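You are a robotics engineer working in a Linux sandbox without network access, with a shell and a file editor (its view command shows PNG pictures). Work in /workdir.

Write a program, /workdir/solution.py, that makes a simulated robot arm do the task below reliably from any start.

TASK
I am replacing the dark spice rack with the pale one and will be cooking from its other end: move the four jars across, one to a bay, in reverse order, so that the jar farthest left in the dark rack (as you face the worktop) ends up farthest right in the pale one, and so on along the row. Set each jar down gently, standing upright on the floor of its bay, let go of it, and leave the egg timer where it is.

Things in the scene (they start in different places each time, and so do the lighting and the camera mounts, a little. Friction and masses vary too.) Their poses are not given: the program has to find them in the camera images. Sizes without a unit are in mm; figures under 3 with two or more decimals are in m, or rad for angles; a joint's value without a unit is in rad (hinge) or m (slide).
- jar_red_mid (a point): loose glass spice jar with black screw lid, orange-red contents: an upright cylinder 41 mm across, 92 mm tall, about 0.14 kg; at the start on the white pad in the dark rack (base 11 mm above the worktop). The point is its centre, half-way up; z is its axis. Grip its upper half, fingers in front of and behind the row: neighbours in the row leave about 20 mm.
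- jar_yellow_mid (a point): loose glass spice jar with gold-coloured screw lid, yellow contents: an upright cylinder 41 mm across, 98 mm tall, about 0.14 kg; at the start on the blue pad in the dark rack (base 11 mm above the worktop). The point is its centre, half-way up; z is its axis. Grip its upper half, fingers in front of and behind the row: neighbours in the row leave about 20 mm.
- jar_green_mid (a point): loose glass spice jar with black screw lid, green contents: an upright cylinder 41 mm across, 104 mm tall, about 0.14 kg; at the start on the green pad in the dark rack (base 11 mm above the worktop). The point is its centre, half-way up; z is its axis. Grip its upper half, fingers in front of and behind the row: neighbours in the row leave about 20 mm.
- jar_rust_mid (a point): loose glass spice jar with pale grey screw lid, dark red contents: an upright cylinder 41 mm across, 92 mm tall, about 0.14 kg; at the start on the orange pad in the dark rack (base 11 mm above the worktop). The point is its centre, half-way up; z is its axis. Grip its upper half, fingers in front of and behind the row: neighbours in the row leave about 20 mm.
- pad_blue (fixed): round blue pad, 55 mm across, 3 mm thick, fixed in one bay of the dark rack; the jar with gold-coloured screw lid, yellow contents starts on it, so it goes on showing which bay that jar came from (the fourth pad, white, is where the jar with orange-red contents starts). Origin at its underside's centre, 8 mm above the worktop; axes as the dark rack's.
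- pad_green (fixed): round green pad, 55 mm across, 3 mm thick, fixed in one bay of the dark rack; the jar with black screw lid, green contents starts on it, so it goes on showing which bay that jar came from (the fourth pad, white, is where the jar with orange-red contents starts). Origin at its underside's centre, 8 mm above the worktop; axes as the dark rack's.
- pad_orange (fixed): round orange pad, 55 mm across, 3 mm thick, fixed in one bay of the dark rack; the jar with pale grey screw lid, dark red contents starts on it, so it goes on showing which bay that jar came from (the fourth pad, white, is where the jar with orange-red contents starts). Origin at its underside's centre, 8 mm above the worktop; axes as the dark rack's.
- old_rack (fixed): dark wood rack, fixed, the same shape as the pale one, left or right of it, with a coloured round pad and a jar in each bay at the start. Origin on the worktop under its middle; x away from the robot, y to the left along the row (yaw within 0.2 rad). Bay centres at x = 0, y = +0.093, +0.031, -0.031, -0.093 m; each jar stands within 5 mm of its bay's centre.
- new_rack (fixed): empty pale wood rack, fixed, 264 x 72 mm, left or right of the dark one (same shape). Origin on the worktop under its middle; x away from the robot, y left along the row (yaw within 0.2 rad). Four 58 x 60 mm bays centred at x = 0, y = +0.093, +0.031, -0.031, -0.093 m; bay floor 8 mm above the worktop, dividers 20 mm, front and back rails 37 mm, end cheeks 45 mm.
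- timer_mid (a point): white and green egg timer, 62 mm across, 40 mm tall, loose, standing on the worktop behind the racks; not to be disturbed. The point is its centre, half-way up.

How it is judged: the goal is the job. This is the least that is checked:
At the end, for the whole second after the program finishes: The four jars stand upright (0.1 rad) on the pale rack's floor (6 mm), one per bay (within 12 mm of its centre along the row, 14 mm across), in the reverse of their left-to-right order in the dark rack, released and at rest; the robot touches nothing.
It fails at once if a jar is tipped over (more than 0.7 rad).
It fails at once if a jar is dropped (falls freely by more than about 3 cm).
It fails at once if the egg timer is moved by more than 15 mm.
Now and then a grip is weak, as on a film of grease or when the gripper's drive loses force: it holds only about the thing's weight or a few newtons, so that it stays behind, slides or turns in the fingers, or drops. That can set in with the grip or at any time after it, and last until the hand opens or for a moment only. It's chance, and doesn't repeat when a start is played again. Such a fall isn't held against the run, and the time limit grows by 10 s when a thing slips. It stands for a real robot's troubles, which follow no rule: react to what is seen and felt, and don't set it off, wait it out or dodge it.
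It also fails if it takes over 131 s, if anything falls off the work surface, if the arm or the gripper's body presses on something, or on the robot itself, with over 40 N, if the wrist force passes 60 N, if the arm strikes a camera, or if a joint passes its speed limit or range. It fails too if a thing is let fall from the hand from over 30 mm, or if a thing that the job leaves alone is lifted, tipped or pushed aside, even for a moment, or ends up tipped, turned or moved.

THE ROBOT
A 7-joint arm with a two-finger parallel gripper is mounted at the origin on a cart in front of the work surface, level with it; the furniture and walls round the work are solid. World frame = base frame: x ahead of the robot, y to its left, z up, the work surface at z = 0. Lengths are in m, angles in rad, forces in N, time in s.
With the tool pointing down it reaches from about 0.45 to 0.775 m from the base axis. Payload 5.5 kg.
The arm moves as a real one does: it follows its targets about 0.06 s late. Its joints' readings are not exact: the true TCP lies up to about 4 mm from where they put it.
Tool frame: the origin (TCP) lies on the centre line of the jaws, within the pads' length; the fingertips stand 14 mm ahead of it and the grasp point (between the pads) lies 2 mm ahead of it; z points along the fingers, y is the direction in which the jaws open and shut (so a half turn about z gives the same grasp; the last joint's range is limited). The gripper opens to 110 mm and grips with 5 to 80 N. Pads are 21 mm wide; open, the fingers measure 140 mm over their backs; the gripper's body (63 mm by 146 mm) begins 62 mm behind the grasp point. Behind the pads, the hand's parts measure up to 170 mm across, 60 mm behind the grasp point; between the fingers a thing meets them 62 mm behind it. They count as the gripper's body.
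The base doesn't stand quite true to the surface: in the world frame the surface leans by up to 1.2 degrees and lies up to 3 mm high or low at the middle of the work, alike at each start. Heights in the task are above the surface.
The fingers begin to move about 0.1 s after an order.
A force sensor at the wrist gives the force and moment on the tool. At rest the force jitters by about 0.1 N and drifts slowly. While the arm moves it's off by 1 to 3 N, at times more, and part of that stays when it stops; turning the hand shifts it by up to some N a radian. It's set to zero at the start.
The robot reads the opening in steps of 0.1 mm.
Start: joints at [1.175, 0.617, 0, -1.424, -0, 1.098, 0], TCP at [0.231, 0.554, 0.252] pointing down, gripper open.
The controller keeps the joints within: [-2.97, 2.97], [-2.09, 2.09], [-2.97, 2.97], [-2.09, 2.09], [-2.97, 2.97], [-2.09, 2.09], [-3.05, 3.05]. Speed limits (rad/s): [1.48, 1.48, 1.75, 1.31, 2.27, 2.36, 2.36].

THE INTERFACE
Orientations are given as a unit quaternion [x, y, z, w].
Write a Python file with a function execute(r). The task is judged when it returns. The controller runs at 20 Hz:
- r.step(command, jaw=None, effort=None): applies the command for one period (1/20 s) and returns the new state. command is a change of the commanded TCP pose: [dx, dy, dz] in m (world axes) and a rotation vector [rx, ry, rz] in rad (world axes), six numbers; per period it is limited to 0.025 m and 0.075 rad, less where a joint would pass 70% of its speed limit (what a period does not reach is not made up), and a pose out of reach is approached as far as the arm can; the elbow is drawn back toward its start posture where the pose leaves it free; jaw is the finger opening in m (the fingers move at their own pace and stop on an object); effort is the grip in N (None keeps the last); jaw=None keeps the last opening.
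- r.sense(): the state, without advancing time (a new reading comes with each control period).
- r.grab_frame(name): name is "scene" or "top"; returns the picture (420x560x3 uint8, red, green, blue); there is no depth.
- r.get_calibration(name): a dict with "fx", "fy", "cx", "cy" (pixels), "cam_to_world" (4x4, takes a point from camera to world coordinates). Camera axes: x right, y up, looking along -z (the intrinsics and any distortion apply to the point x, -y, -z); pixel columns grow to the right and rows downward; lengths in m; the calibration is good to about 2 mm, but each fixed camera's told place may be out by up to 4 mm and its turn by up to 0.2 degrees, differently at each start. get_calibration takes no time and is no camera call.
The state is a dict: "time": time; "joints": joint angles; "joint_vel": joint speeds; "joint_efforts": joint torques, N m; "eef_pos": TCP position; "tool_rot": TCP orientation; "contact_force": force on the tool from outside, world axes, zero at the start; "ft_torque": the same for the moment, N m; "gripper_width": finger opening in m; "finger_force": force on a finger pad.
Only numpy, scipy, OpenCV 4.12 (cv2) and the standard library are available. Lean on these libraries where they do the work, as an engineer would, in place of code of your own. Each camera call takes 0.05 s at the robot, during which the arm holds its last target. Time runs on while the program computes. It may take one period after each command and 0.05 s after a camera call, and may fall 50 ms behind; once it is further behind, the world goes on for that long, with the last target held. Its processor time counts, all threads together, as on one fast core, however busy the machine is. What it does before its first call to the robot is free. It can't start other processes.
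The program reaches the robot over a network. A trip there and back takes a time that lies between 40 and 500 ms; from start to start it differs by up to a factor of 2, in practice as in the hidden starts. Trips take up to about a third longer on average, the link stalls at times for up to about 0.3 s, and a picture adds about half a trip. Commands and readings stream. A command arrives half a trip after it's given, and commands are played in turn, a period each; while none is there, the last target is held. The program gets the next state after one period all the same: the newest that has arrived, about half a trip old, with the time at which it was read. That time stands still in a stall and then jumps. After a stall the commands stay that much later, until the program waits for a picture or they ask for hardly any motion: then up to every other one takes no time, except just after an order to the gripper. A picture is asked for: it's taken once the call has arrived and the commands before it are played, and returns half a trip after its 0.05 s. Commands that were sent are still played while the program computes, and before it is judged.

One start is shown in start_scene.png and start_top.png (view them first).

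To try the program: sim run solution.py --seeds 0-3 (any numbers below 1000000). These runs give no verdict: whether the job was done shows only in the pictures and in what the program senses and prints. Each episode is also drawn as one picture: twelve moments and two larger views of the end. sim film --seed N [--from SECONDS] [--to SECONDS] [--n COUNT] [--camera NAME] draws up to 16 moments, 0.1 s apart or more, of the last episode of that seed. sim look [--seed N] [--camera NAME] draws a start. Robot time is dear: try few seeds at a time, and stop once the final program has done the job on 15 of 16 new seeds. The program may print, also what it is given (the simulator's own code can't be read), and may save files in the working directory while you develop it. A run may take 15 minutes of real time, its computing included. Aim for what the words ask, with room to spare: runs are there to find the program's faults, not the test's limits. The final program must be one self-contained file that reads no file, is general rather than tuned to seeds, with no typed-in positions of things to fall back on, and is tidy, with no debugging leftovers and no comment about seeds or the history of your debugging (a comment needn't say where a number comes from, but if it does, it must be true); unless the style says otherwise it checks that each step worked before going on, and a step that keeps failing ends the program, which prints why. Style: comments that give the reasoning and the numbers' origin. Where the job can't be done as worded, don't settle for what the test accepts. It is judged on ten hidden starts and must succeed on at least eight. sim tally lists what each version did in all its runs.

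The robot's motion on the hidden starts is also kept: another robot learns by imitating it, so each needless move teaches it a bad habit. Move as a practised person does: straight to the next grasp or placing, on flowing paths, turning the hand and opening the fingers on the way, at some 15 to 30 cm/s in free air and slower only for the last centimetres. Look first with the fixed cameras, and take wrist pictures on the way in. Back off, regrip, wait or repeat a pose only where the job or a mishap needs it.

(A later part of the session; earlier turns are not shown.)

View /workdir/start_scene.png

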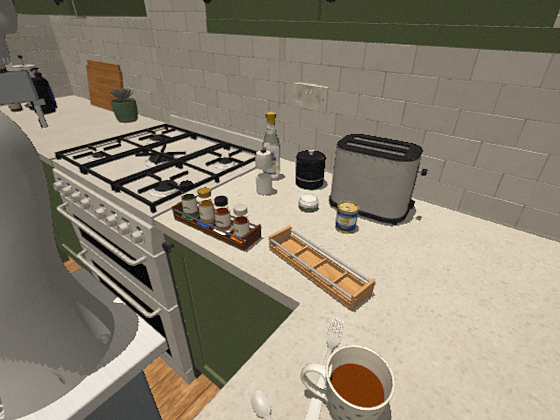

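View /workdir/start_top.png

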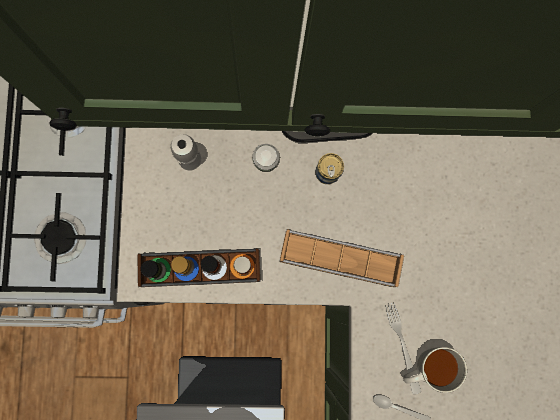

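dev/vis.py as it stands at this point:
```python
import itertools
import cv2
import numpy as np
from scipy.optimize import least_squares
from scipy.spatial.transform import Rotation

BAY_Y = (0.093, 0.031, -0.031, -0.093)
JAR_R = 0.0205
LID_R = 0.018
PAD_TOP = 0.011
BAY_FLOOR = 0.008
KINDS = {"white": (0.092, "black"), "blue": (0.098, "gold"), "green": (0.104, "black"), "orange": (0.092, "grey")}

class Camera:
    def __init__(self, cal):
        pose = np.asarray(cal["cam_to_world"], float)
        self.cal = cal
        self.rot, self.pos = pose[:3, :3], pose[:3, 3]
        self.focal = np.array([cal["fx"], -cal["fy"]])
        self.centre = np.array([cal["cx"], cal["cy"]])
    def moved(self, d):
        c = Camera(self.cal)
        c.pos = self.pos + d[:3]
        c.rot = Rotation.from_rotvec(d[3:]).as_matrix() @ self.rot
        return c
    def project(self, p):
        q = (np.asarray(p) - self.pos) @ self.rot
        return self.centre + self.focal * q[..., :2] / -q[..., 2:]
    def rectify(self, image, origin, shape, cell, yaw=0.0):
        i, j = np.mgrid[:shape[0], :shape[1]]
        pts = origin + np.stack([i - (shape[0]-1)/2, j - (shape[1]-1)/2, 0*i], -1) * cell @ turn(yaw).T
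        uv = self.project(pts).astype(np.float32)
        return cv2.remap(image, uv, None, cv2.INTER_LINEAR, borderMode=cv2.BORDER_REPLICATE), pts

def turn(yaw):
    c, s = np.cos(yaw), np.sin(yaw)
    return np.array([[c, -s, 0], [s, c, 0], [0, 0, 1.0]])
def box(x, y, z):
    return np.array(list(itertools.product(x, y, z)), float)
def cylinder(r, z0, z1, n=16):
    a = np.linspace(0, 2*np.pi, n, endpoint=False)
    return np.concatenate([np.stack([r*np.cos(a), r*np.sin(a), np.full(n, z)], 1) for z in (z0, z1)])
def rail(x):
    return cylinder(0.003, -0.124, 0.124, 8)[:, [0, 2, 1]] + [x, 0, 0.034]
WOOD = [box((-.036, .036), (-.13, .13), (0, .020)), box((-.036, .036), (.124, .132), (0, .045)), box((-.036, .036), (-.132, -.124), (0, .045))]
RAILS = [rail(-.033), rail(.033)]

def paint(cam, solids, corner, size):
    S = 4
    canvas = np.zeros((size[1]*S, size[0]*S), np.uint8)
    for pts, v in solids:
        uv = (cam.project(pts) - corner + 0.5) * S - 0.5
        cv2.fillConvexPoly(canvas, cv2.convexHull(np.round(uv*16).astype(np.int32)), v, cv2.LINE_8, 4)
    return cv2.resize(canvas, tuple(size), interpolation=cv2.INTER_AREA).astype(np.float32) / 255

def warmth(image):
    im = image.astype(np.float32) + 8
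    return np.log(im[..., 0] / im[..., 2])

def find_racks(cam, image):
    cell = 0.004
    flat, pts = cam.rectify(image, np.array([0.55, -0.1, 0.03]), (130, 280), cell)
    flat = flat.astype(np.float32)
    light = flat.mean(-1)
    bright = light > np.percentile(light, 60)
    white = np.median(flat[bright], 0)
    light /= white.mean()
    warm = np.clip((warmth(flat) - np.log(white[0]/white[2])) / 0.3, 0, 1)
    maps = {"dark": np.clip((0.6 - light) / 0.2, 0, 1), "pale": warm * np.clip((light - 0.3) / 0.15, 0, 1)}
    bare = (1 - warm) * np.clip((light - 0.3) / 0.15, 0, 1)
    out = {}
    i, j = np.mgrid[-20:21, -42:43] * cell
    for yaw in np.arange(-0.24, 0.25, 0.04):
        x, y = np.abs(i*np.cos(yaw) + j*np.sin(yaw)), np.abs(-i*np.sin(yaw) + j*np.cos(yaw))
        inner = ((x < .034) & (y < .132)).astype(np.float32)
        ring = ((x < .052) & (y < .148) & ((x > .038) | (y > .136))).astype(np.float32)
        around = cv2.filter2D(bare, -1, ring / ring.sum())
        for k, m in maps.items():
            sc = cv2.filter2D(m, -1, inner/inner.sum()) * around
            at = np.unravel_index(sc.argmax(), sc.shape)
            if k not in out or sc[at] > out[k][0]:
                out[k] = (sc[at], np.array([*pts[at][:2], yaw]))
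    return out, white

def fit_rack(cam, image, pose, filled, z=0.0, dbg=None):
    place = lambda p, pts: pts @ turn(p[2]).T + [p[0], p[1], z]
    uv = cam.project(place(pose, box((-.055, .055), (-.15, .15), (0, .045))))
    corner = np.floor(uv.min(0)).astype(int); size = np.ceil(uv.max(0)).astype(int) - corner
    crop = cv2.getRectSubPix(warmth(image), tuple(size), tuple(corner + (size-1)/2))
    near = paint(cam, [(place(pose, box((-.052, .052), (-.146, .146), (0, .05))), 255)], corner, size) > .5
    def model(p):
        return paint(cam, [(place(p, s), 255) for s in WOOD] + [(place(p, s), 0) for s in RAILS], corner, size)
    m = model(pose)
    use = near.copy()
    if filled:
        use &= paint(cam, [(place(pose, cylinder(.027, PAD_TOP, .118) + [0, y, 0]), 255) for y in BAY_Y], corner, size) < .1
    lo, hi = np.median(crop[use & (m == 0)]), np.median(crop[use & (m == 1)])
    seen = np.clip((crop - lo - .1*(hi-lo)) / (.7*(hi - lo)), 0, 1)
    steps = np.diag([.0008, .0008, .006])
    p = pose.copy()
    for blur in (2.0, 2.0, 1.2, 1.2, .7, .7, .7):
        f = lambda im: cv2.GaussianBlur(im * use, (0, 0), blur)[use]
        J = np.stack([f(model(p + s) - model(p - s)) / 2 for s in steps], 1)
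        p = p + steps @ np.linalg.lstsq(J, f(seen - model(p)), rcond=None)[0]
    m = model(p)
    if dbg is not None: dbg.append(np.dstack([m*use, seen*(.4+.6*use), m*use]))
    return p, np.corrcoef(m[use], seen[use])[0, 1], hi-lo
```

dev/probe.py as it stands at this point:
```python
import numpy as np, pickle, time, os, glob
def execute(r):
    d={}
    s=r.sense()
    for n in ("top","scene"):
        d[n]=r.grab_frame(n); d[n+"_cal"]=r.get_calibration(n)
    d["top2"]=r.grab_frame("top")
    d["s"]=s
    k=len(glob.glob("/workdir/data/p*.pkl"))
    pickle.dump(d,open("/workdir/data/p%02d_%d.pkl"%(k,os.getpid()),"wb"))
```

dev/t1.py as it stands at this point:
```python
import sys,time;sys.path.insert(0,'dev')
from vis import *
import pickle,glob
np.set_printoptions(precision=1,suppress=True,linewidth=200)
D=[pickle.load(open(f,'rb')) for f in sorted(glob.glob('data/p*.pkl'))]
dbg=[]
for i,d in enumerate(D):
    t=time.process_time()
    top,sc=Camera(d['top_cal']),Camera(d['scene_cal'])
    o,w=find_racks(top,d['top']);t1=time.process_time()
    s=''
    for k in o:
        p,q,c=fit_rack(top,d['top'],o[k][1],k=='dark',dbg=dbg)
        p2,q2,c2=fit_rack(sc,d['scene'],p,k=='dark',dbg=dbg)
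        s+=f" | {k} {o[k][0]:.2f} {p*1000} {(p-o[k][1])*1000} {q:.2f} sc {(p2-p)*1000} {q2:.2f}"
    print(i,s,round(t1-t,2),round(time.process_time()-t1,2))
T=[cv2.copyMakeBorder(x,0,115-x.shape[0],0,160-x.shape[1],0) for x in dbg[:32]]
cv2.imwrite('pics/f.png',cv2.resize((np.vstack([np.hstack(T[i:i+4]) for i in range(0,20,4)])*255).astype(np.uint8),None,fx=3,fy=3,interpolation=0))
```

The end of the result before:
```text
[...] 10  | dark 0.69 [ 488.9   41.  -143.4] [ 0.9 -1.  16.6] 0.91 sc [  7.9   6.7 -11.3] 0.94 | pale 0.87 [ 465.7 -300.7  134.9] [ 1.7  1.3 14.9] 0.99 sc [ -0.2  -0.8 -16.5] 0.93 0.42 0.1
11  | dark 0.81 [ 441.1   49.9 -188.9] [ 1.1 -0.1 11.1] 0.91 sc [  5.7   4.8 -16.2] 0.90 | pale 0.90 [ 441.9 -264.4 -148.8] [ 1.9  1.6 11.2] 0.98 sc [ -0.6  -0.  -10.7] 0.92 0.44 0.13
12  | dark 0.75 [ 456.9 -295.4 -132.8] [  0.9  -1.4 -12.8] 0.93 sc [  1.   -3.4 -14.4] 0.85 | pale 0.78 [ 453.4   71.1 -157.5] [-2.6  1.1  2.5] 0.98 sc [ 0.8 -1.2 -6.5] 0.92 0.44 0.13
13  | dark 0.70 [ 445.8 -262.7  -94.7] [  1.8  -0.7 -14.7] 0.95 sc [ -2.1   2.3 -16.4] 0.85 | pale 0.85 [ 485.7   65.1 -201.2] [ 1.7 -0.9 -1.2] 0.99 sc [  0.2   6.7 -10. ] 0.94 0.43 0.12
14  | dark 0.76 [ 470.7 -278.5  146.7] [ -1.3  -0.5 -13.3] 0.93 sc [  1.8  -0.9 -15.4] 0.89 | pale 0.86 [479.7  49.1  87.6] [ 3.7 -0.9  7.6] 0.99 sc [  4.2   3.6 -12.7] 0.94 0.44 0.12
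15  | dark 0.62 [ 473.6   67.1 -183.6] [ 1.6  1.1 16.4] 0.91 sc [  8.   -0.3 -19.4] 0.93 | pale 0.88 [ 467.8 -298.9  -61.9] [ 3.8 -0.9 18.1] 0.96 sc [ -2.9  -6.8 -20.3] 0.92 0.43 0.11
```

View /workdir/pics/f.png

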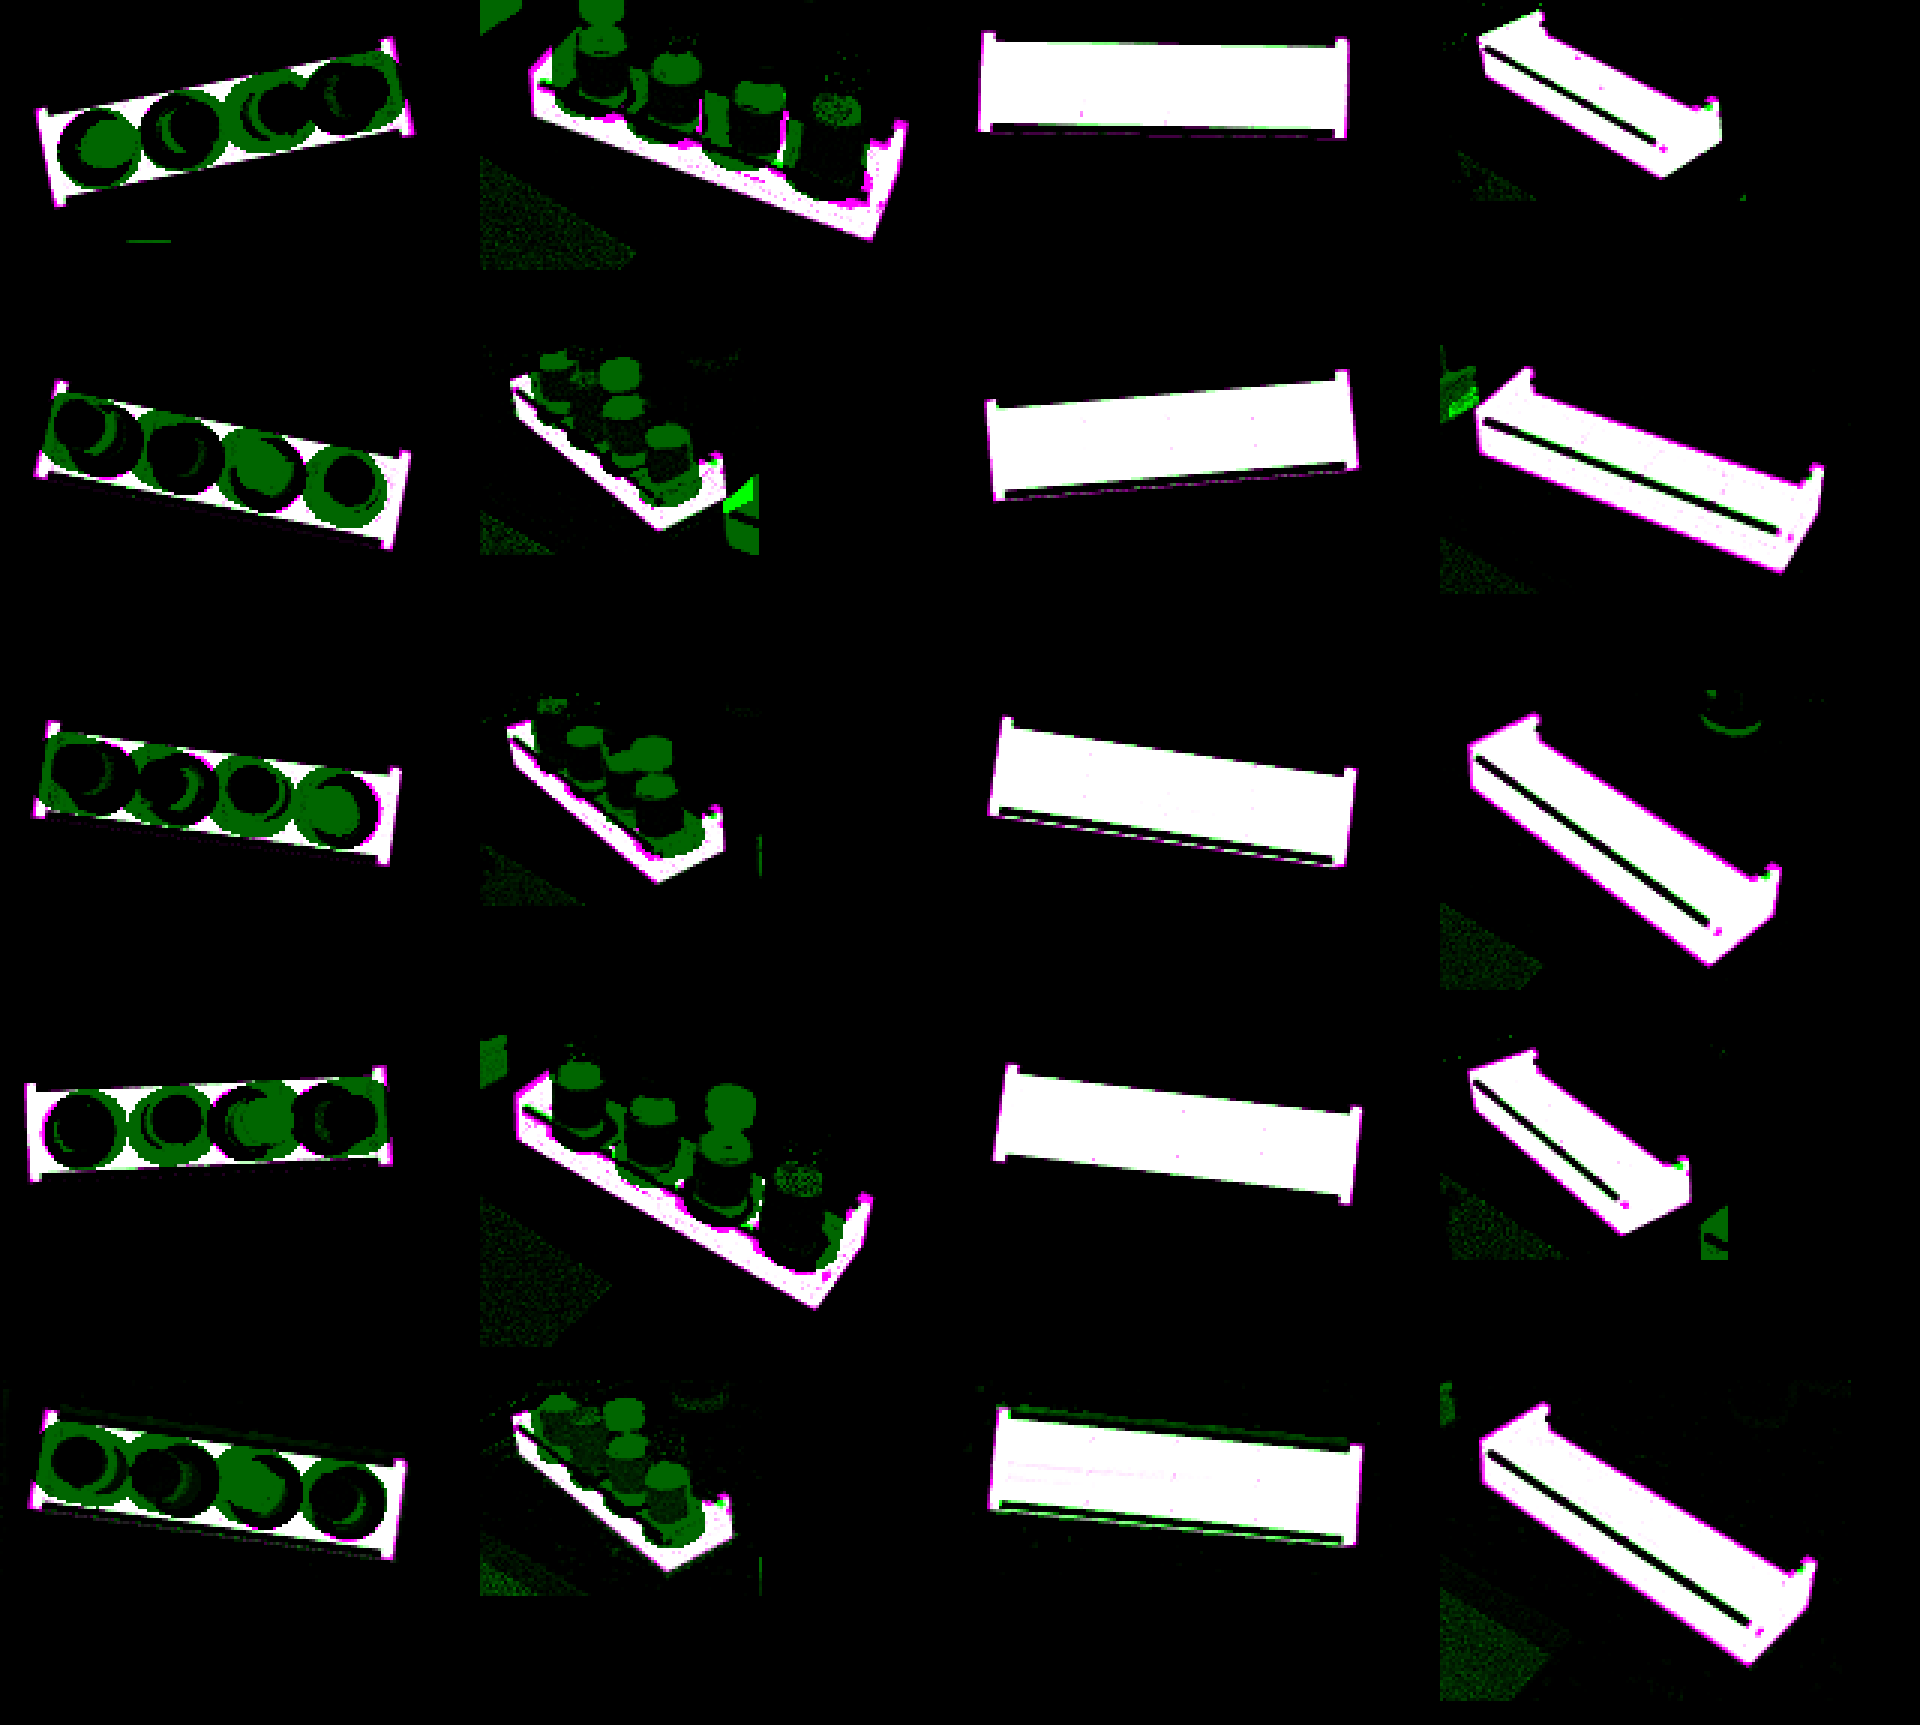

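```bash
cd /workdir; python3 - <<'E'
s=open('dev/vis.py').read()
s=s.replace('''"dark": np.clip((0.6 - light) / 0.2, 0, 1),''','''"dark": (0.3 + 0.7*warm) * np.clip((0.6 - light) / 0.2, 0, 1),''')
s+='''
def fuse(cams, fits):
    """fits[cam][rack]"""
    marks = np.array([[0, .08, .02], [0, -.08, .02]])
    mid = np.mean([f[:2] for f in fits[0]], 0)
    seen = [[c.project(marks @ turn(p[2]).T + [p[0], p[1], 0]) for p in f] for c, f in zip(cams, fits)]
    sig = np.r_[np.tile([.002]*3 + [.0016]*3, 2), .002, .012, .012]
    def unpack(v):
        e = v[6:] * sig
        return v[:6].reshape(2, 3), [c.moved(e[6*k:6*k+6]) for k, c in enumerate(cams)], e[12:]
    def res(v):
        racks, cs, pl = unpack(v)
        out = [v[6:]]
        for k, p in enumerate(racks):
            pts = marks @ turn(p[2]).T + [p[0], p[1], 0]
            pts[:, 2] += pl[0] + (pts[:, :2] - mid) @ pl[1:]
            out += [(c.project(pts) - s[k]).ravel() / .35 for c, s in zip(cs, seen)]
        return np.concatenate(out)
    sol = least_squares(res, np.r_[np.ravel(fits[0]), np.zeros(15)], method="lm")
    return (*unpack(sol.x), mid, sol.cost*2)

def name_pads(cam, image, rack, white, zf):
    cols = []
    for y in BAY_Y:
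        c = turn(rack[2]) @ [0, y, 0] + [rack[0], rack[1], 0]; c[2] = zf(c) + PAD_TOP
        flat, pts = cam.rectify(image, c, (29, 29), .002)
        rr = np.linalg.norm(pts - c, axis=-1)
        R, G, B = (flat[(rr > .021) & (rr < .027)] / white).T
        cols.append([np.mean((np.minimum(np.minimum(R, G), B) > .7*np.maximum(R, B)) & (G > .45)), np.mean(B > 1.5*R + .1), np.mean((G > 1.3*R + .08) & (G > 1.15*B)), np.mean((R > .5) & (R > 2*B) & (R > 1.25*G))])
    return np.array(cols)

def find_lid(cam, image, guess, reach, dbg=None, R=LID_R):
    cell = .0007
    n = int((R + .005) / cell); m = int(reach / cell)
    flat, pts = cam.rectify(image, guess, (2*(n+m)+1,)*2, cell)
    flat = flat.astype(np.float32)
    colour = np.median(flat[np.linalg.norm(pts - guess, axis=-1) < .009], 0)
    diff = np.linalg.norm(flat - colour, axis=-1)
    other = np.clip(diff / (20 + .35*colour.mean()), 0, 1).astype(np.float32)
    rr = np.hypot(*np.mgrid[-n:n+1, -n:n+1]) * cell
    inside = ((rr < R) & (rr > R - .004)).astype(np.float32); ring = ((rr >= R) & (rr < R + .004)).astype(np.float32)
    sc = cv2.matchTemplate(other, ring/ring.sum() - inside/inside.sum(), cv2.TM_CCORR)
    i, j = np.unravel_index(sc.argmax(), sc.shape)
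    if dbg is not None:
        im = flat.astype(np.uint8)[..., ::-1].copy(); im=cv2.resize(im,None,fx=2,fy=2); cv2.circle(im, (2*(j+n), 2*(i+n)), int(2*R/cell), (0, 0, 255), 1); dbg.append(im)
    return pts[i+n, j+n], sc[i, j], colour

def survey(tc, ti, sc_, si, dbg=None):
    cams = [Camera(tc), Camera(sc_)]
    o, white = find_racks(cams[0], ti)
    ft = [fit_rack(cams[0], ti, o[k][1], k == 'dark')[0] for k in ('dark', 'pale')]
    fs = [fit_rack(cams[1], si, p, k == 0)[0] for k, p in enumerate(ft)]
    racks, cams2, pl, mid, cost = fuse(cams, [ft, fs])
    zf = lambda p: pl[0] + (p[:2] - mid) @ pl[1:]
    cols = name_pads(cams2[0], ti, racks[0], white, zf)
    from scipy.optimize import linear_sum_assignment
    idx = linear_sum_assignment(-cols)[1]
    jars = []
    for y, k in zip(BAY_Y, idx):
        name = list(KINDS)[k]; H = KINDS[name][0]
        c = turn(racks[0][2]) @ [0, y, 0] + [*racks[0][:2], 0]; c[2] = zf(c) + PAD_TOP + H
        p, q, col = find_lid(cams2[0], ti, c, .009, dbg)
        jars.append((name, H, p, q, p - c, col/white))
    return dict(racks=racks, cams=cams2, pl=pl, mid=mid, cost=cost, zf=zf, jars=jars, cols=cols, ft=ft, o=o)
'''
open('dev/vis.py','w').write(s)
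E
cat > dev/t2.py <<'E'
import sys,time;sys.path.insert(0,'dev')
from vis import *
import pickle,glob
np.set_printoptions(precision=1,suppress=True,linewidth=200)
D=[pickle.load(open(f,'rb')) for f in sorted(glob.glob('data/p*.pkl'))]
dbg=[];P=[]
for i,d in enumerate(D):
    t=time.process_time()
    S=survey(d['top_cal'],d['top'],d['scene_cal'],d['scene'],dbg);P.append(S['pl'])
    print(i,round(time.process_time()-t,2),round(S['o']['dark'][0],2),S['pl']*1000,round(S['cost'],1),((S['racks']-S['ft'])*1000).ravel(),np.sort(S['cols'],1)[:,-2:].ravel()*100)
    print('     ',*[f"{j[0]} {j[3]:.2f} {j[4][:2]*1000} {(j[5]*100).round()}" for j in S['jars']])
print(np.mean(P,0)*1000,np.std(P,0)*1000)
cv2.imwrite('pics/f.png',np.vstack([np.hstack(dbg[i:i+8]) for i in range(0,64,8)]))
E
python3 dev/t2.py
```

View /workdir/pics/f.png

```text
0 0.7 0.52 [-0.  -1.6  7.1] 7.1 [ 2.5 -3.1 -4.2  2.2 -2.5 -3.3] [ 3.1 72.8  0.  73.7 26.3 70.6 14.  51.3]
      blue 0.46 [-0.7 -4.9] [77. 62. 34.] white 0.54 [ 0.7 -2.1] [14. 15. 16.] orange 0.44 [ 1.4 -5.6] [95. 95. 95.] green 0.43 [0.  3.5] [14. 15. 15.]
1 0.62 0.51 [-0.5 -5.6 15.7] 9.0 [-0.5  0.5 -3.6 -0.7 -0.1 -0.3] [ 0.  69.7 14.  64.9  3.9 69.7 21.1 72.4]
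      white 0.55 [4.9 0.7] [16. 16. 17.] green 0.46 [-0.7 -5.6] [16. 16. 17.] blue 0.47 [ 0.7 -2.8] [80. 64. 35.] orange 0.45 [ 2.8 -4.9] [99. 99. 99.]
2 0.57 0.53 [-0.8 -5.7 14.6] 9.9 [-2.3  2.3 -4.8 -2.7  2.  -0.2] [11.4 66.2  0.  69.7 25.  61.8  5.3 68. ]
      green 0.48 [ 0.7 -2.8] [15. 15. 16.] white 0.52 [ 0.  -1.4] [15. 16. 16.] orange 0.45 [ 2.1 -4.9] [96. 97. 97.] blue 0.46 [-3.5  2.1] [76. 61. 33.]
3 0.55 0.49 [ 0.2 -0.4  1.9] 4.1 [-0.3  3.1 -4.  -0.3  3.1 -4.8] [ 0.  99.1 28.1 68.9  0.9 67.5 22.4 61.4]
      white 0.47 [-0.7  4.2] [16. 16. 17.] orange 0.43 [ 2.1 -5.6] [99. 99. 99.] blue 0.44 [-2.1 -3.5] [77. 62. 34.] green 0.45 [-2.1  1.4] [14. 15. 15.]
4 0.55 0.54 [ 0.1 -2.   7.8] 4.5 [ 0.6 -0.6 -2.8  0.7 -1.2  0.9] [27.2 58.8 59.2 65.8 25.  67.5  0.  72.4]
      orange 0.43 [-1.4 -7. ] [100. 100.  93.] green 0.48 [-2.1  2.8] [17. 16. 15.] blue 0.43 [-0.7  0. ] [93. 67. 34.] white 0.49 [1.4 1.4] [18. 17. 16.]
5 0.55 0.6 [ 0.5 -0.4  3. ] 5.6 [ 1.2 -0.7 -3.4  0.6  0.1 -2.6] [62.3 67.1 15.4 72.4 24.6 68.   2.2 57.9]
      green 0.41 [-4.9 -3.5] [18. 15. 15.] orange 0.45 [-4.2 -0.7] [100. 100.  98.] blue 0.41 [ 2.1 -8.4] [97. 68. 35.] white 0.52 [-2.8  4.2] [18. 15. 15.]
6 0.55 0.49 [ 0.  -4.1 11.8] 9.2 [ 1.9  2.8 -2.3  1.2  2.8 -0.4] [ 0.  66.2 24.6 61.4 26.8 65.8 64.  74.6]
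      white 0.60 [-4.9  1.4] [25. 24. 24.] blue 0.49 [ 0.  -4.2] [89. 67. 38.] orange 0.48 [ 3.5 -4.9] [99. 99. 98.] green 0.50 [-4.2 -6.3] [30. 30. 29.]
7 0.54 0.53 [-0.8  2.3 10.4] 5.3 [-1.3  0.6 -3.6 -1.3  1.  -3.8] [19.3 73.2 27.6 71.1  0.  68.  11.  68.9]
      blue 0.47 [-2.1 -3.5] [84. 64. 34.] orange 0.43 [ 2.8 -6.3] [100.  98.  98.] white 0.48 [0.  4.2] [15. 14. 15.] green 0.47 [ 1.4 -4.9] [14. 14. 15.]
8 0.54 0.55 [ 0.1 -0.9 11. ] 7.3 [ 2.5  1.  -3.3  2.1  0.8 -0.2] [ 0.  70.2 25.9 61.4 45.2 62.7 25.  67.1]
      white 0.52 [-2.1 -2.8] [18. 15. 15.] blue 0.41 [ 3.5 -4.9] [98. 67. 35.] green 0.46 [-4.9 -4.2] [18. 15. 15.] orange 0.46 [ 4.2 -7. ] [100. 100.  98.]
9 0.54 0.52 [-0.2  1.6  7.7] 9.7 [-2.5  0.6 -1.7 -3.3  1.6 -2.7] [ 0.  75.9 22.8 64.5 26.8 63.6 25.9 64.5]
      white 0.39 [ 1.4 -0.7] [16. 15. 16.] green 0.50 [-3.5 -4.2] [16. 14. 15.] orange 0.46 [-3.5 -4.9] [100.  97.  96.] blue 0.44 [-1.4 -1.4] [83. 61. 33.]
10 0.54 0.45 [ 0.1 -0.2 15.7] 11.2 [ 1.4  0.5 -3.2  1.1  0.  -0.1] [28.5 67.1  9.2 52.6  0.  75.  65.4 79.8]
      orange 0.49 [-2.8 -2.1] [89. 89. 89.] blue 0.48 [-5.6 -7.7] [74. 61. 39.] white 0.50 [-2.8  0. ] [28. 28. 28.] green 0.60 [-4.9 -6.3] [29. 29. 29.]
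11 0.59 0.55 [-0.2 -4.6 12.9] 8.7 [ 1.6  1.1 -5.3  1.   0.9 -0.8] [27.6 56.1  0.  67.1  5.3 68.9  1.8 85.1]
      orange 0.44 [ 1.4 -6.3] [94. 95. 94.] white 0.54 [-2.8  0.7] [15. 16. 16.] green 0.46 [-2.8 -8.4] [14. 15. 16.] blue 0.45 [-1.4 -4.2] [76. 60. 33.]
12 0.66 0.53 [-0.2  0.1  2.6] 4.0 [ 0.6 -2.2 -4.9  0.1 -1.6 -2.3] [ 0.  72.8 21.9 67.5 45.2 70.6 27.2 67.5]
      white 0.44 [ 3.5 -1.4] [16. 15. 16.] blue 0.43 [0.  1.4] [84. 64. 34.] green 0.42 [ 2.1 -4.2] [15. 15. 15.] orange 0.40 [0. 0.] [100.  99.  98.]
13 0.55 0.47 [-0.1 -0.3  7.1] 5.9 [-1.   1.6 -4.6 -1.2  2.1 -3.6] [ 0.  99.1  7.5 67.1 59.6 60.5 27.2 50.4]
      white 0.55 [-6.3  1.4] [29. 29. 29.] blue 0.48 [-4.2  0. ] [79. 65. 40.] green 0.53 [ 0.  -4.2] [28. 27. 27.] orange 0.45 [-4.9  3.5] [98. 99. 99.]
14 0.64 0.53 [0.  0.8 7.2] 4.8 [ 1.2 -0.6 -2.7  0.9 -0.  -3.2] [ 0.  69.7 17.5 72.4  5.3 51.8 25.9 62.7]
      white 0.49 [ 3.5 -4.2] [15. 16. 16.] green 0.48 [-2.1  2.8] [14. 15. 16.] blue 0.44 [0.  5.6] [76. 61. 34.] orange 0.43 [ 1.4 -3.5] [94. 95. 95.]
15 0.63 0.46 [-0.9 -4.9 19.9] 16.8 [ 2.6 -2.  -5.4  1.9 -2.2 -0. ] [42.1 52.6  0.  68.  26.3 66.2 10.1 42.5]
      green 0.51 [-5.6 -6.3] [29. 29. 28.] white 0.65 [-0.7 -6.3] [31. 30. 28.] orange 0.47 [-1.4 -4.9] [99. 99. 92.] blue 0.45 [ 0.7 -8.4] [94. 70. 41.]
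[-0.2 -1.6  9.8] [0.4 2.5 5. ]
```

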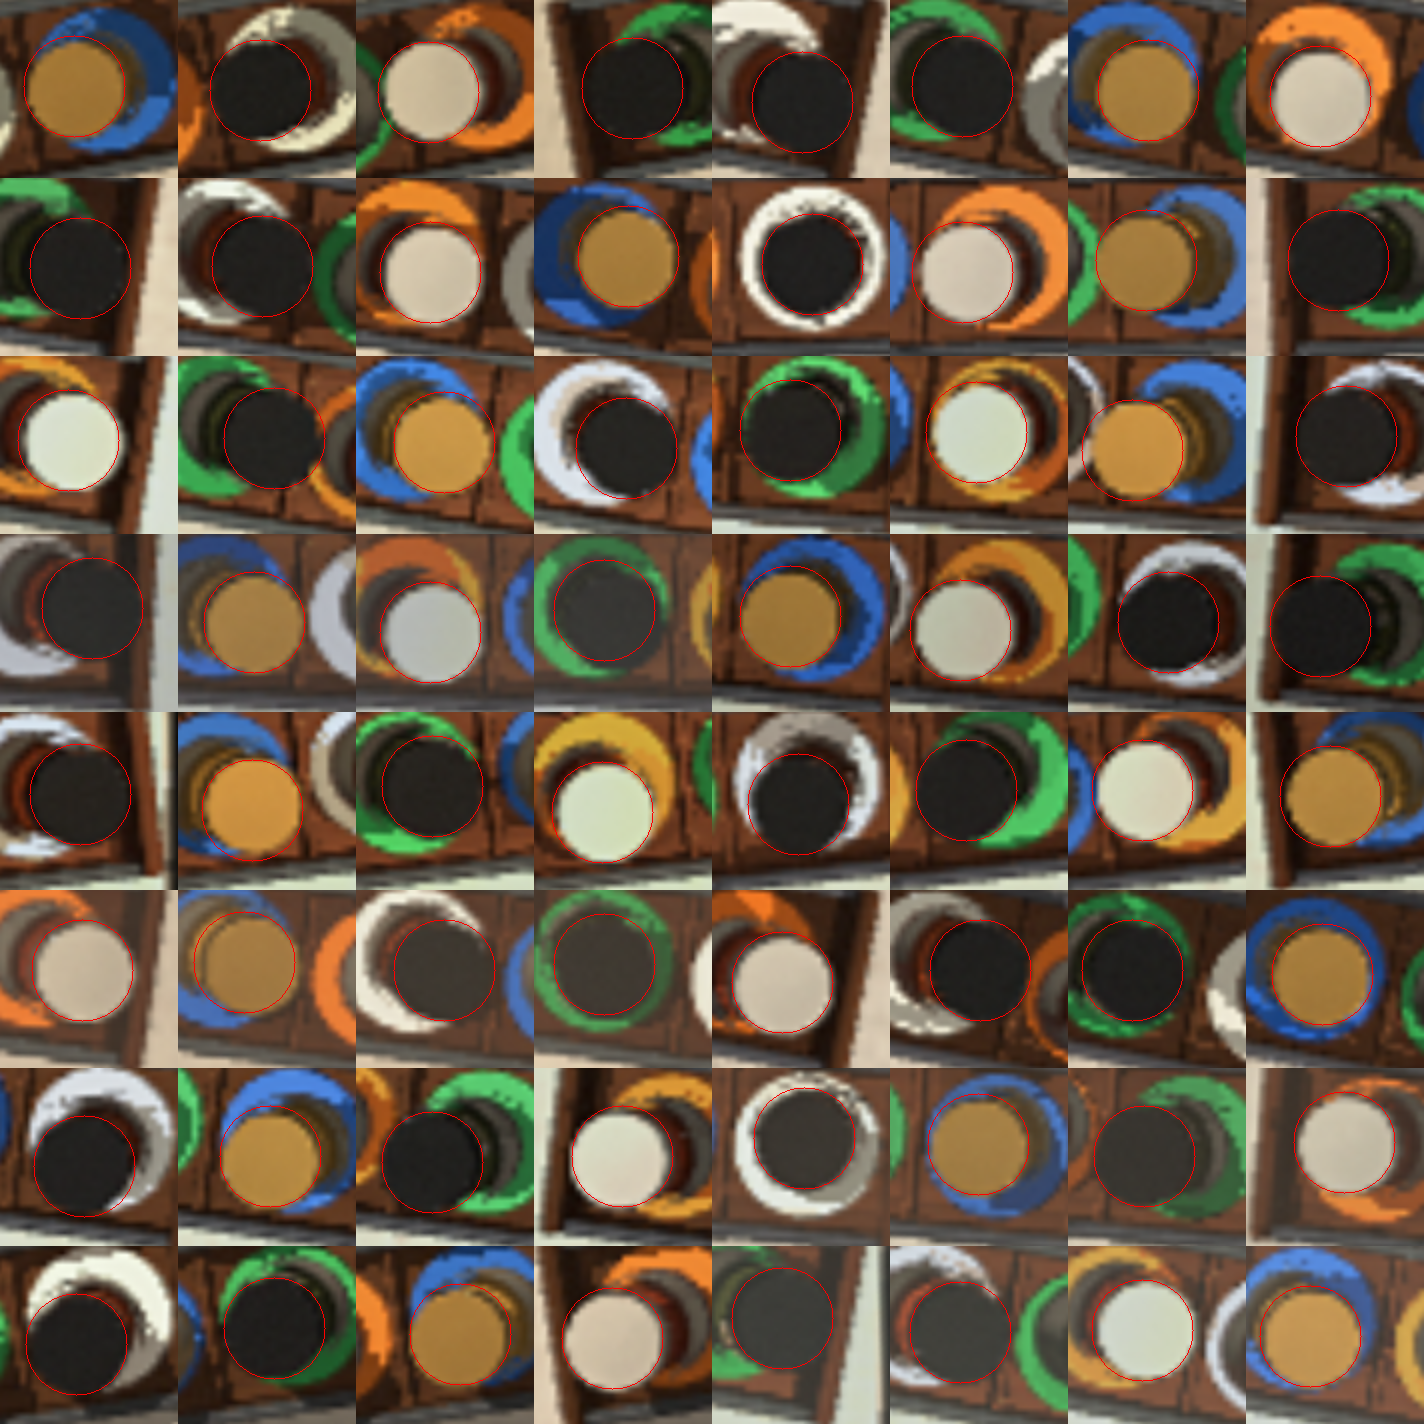

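```bash
cd /workdir; cat > dev/logw.py <<'E'

# ---- dev wrapper
import pickle as _pk, os as _os, time as _t, hashlib as _h
class _Log:
    def __init__(s, r): s.r=r; s.rows=[]; s.frames=[]; s.cal={n:r.get_calibration(n) for n in ("top","scene")}
    def step(s,c,jaw=None,effort=None):
        st=s.r.step(c,jaw=jaw,effort=effort); s.rows.append((np.array(c),jaw,effort,st)); return st
    def sense(s): return s.r.sense()
    def get_calibration(s,n): return s.r.get_calibration(n)
    def grab_frame(s,n):
        f=s.r.grab_frame(n); s.frames.append((n,len(s.rows),s.r.sense(),f)); return f
_execute=execute
def execute(r):
    L=_Log(r)
    try: _execute(L)
    finally:
        tag=_h.md5(L.cal["top"]["cam_to_world"].tobytes()).hexdigest()[:5]
        print("log",tag)
        _pk.dump(dict(rows=L.rows,frames=L.frames,cal=L.cal),open("/workdir/data/run_%s.pkl"%tag,"wb"))
E
cat > dev/exp1.py <<'E'
def execute(r):
    np.set_printoptions(precision=4,suppress=True,linewidth=200)
    ti=r.grab_frame("top"); si=r.grab_frame("scene")
    S=survey(r.get_calibration("top"),ti,r.get_calibration("scene"),si)
    s=r.sense(); print(s["time"])
    st={"p":s["eef_pos"].copy(),"R":Rotation.from_quat(s["tool_rot"]),"s":s}
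    def down(yaw): return Rotation.from_euler("z",yaw-np.pi/2)*Rotation.from_euler("x",np.pi)
    def step(p,R,jaw=None,eff=None):
        st["s"]=r.step(np.r_[p-st["p"],(R*st["R"].inv()).as_rotvec()],jaw=jaw,effort=eff); st["p"]=p; st["R"]=R; return st["s"]
    def go(p,R,T,jaw=None):
        p0,R0=st["p"],st["R"]; w=(R*R0.inv()).as_rotvec(); n=int(T*20)
        for k in range(1,n+1):
            u=k/n; u=u*u*(3-2*u); step(p0+(np.array(p)-p0)*u,Rotation.from_rotvec(w*u)*R0,jaw)
    def wait(n,jaw=None,eff=None):
        for _ in range(n): step(st["p"],st["R"],jaw,eff)
        return st["s"]
    old,new=S["racks"]
    k=0 if old[1]<new[1] else 3
    name,H,lid=S["jars"][k][:3]; print(name,H,lid)
    base=lid[2]-H
    Ro,Rn=down(old[2]),down(new[2])
    go([lid[0],lid[1],.2],Ro,3.5,.075)
    for h in (H-.002,H-.018,H-.028,.056):
        go([lid[0],lid[1],base+h+.002],Ro,1.0)
        wait(4); s=wait(16,0.,20); print(h,s["gripper_width"],s["finger_force"],s["eef_pos"]-st["p"],s["contact_force"])
        if h!=.056: wait(10,.06)
    r.grab_frame("top"); r.grab_frame("scene")
    go(st["p"]+[0,0,.07],Ro,.8); s=wait(6); r.grab_frame("top"); r.grab_frame("scene")
    c=turn(new[2])@[0,BAY_Y[3-k],0]+[*new[:2],0]; c[2]=S["zf"](c)+.008+.058
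    go(c+[0,0,.07],Rn,1.5); wait(6); r.grab_frame("top"); r.grab_frame("scene")
    go(c+[0,0,.015],Rn,.8); f0=wait(5)["contact_force"][2]
    for i in range(60):
        s=step(st["p"]-[0,0,.0005],Rn)
        if s["contact_force"][2]-f0>4: break
    wait(8); print("touch",st["p"]-c)
    wait(10,.07); go(st["p"]+[0,0,.08],Rn,.8); go(st["p"]+[0,-.15*np.sign(new[1]-old[1]),0],Rn,1); wait(5); r.grab_frame("top"); r.grab_frame("scene")
E
cat dev/vis.py dev/exp1.py dev/logw.py > dev/run.py; sim run dev/run.py --seeds 0
cat > dev/dump.py <<'E'
import pickle,sys,numpy as np
np.set_printoptions(precision=2,suppress=True,linewidth=220)
L=pickle.load(open('data/run_%s.pkl'%sys.argv[1],'rb'))
a,b=float(sys.argv[2]),float(sys.argv[3]); ev=int(sys.argv[4]) if len(sys.argv)>4 else 1
p=L['frames'][0][2]['eef_pos'].copy()
for i,(c,j,e,s) in enumerate(L['rows']):
    p=p+c[:3]
    if a<=s['time']<=b and i%ev==0: print(i,'%.2f'%s['time'],(p*1000).round(1),(s['eef_pos']*1000).round(1),'j',j and round(j*1000,1),'w %.1f ff %.1f'%(s['gripper_width']*1000,s['finger_force']),s['contact_force'],s['ft_torque'])
E
```

```text
seed 0: ran (25.35 s, 0.32 s of it while the program computed)
  peaks (forces smoothed over 0.04 s; joint_speed as a share of its limit): {'wrist_N': 38.29, 'joint_speed': 0.37}
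  printed:
    0.6833
    orange 0.092 [ 0.4593 -0.0536  0.1036]
    0.09 0.0395 19.941832122858614 [-0.  0. -0.] [-0.3808  0.2645 -1.0445]
    0.074 0.0397 19.977681040763855 [ 0. -0.  0.] [-0.3653  0.3016  1.1525]
    0.064 0.0397 19.974977374076843 [-0. -0.  0.] [-0.4693  0.0965  0.6857]
    0.056 0.0397 19.974506199359894 [0. 0. 0.] [-0.4091  0.2229  0.596 ]
    touch [ 0.     0.    -0.002]
    log 2f809
seed 0 drawn, picture: /workdir/pics/film_17_0.png
1 run
```

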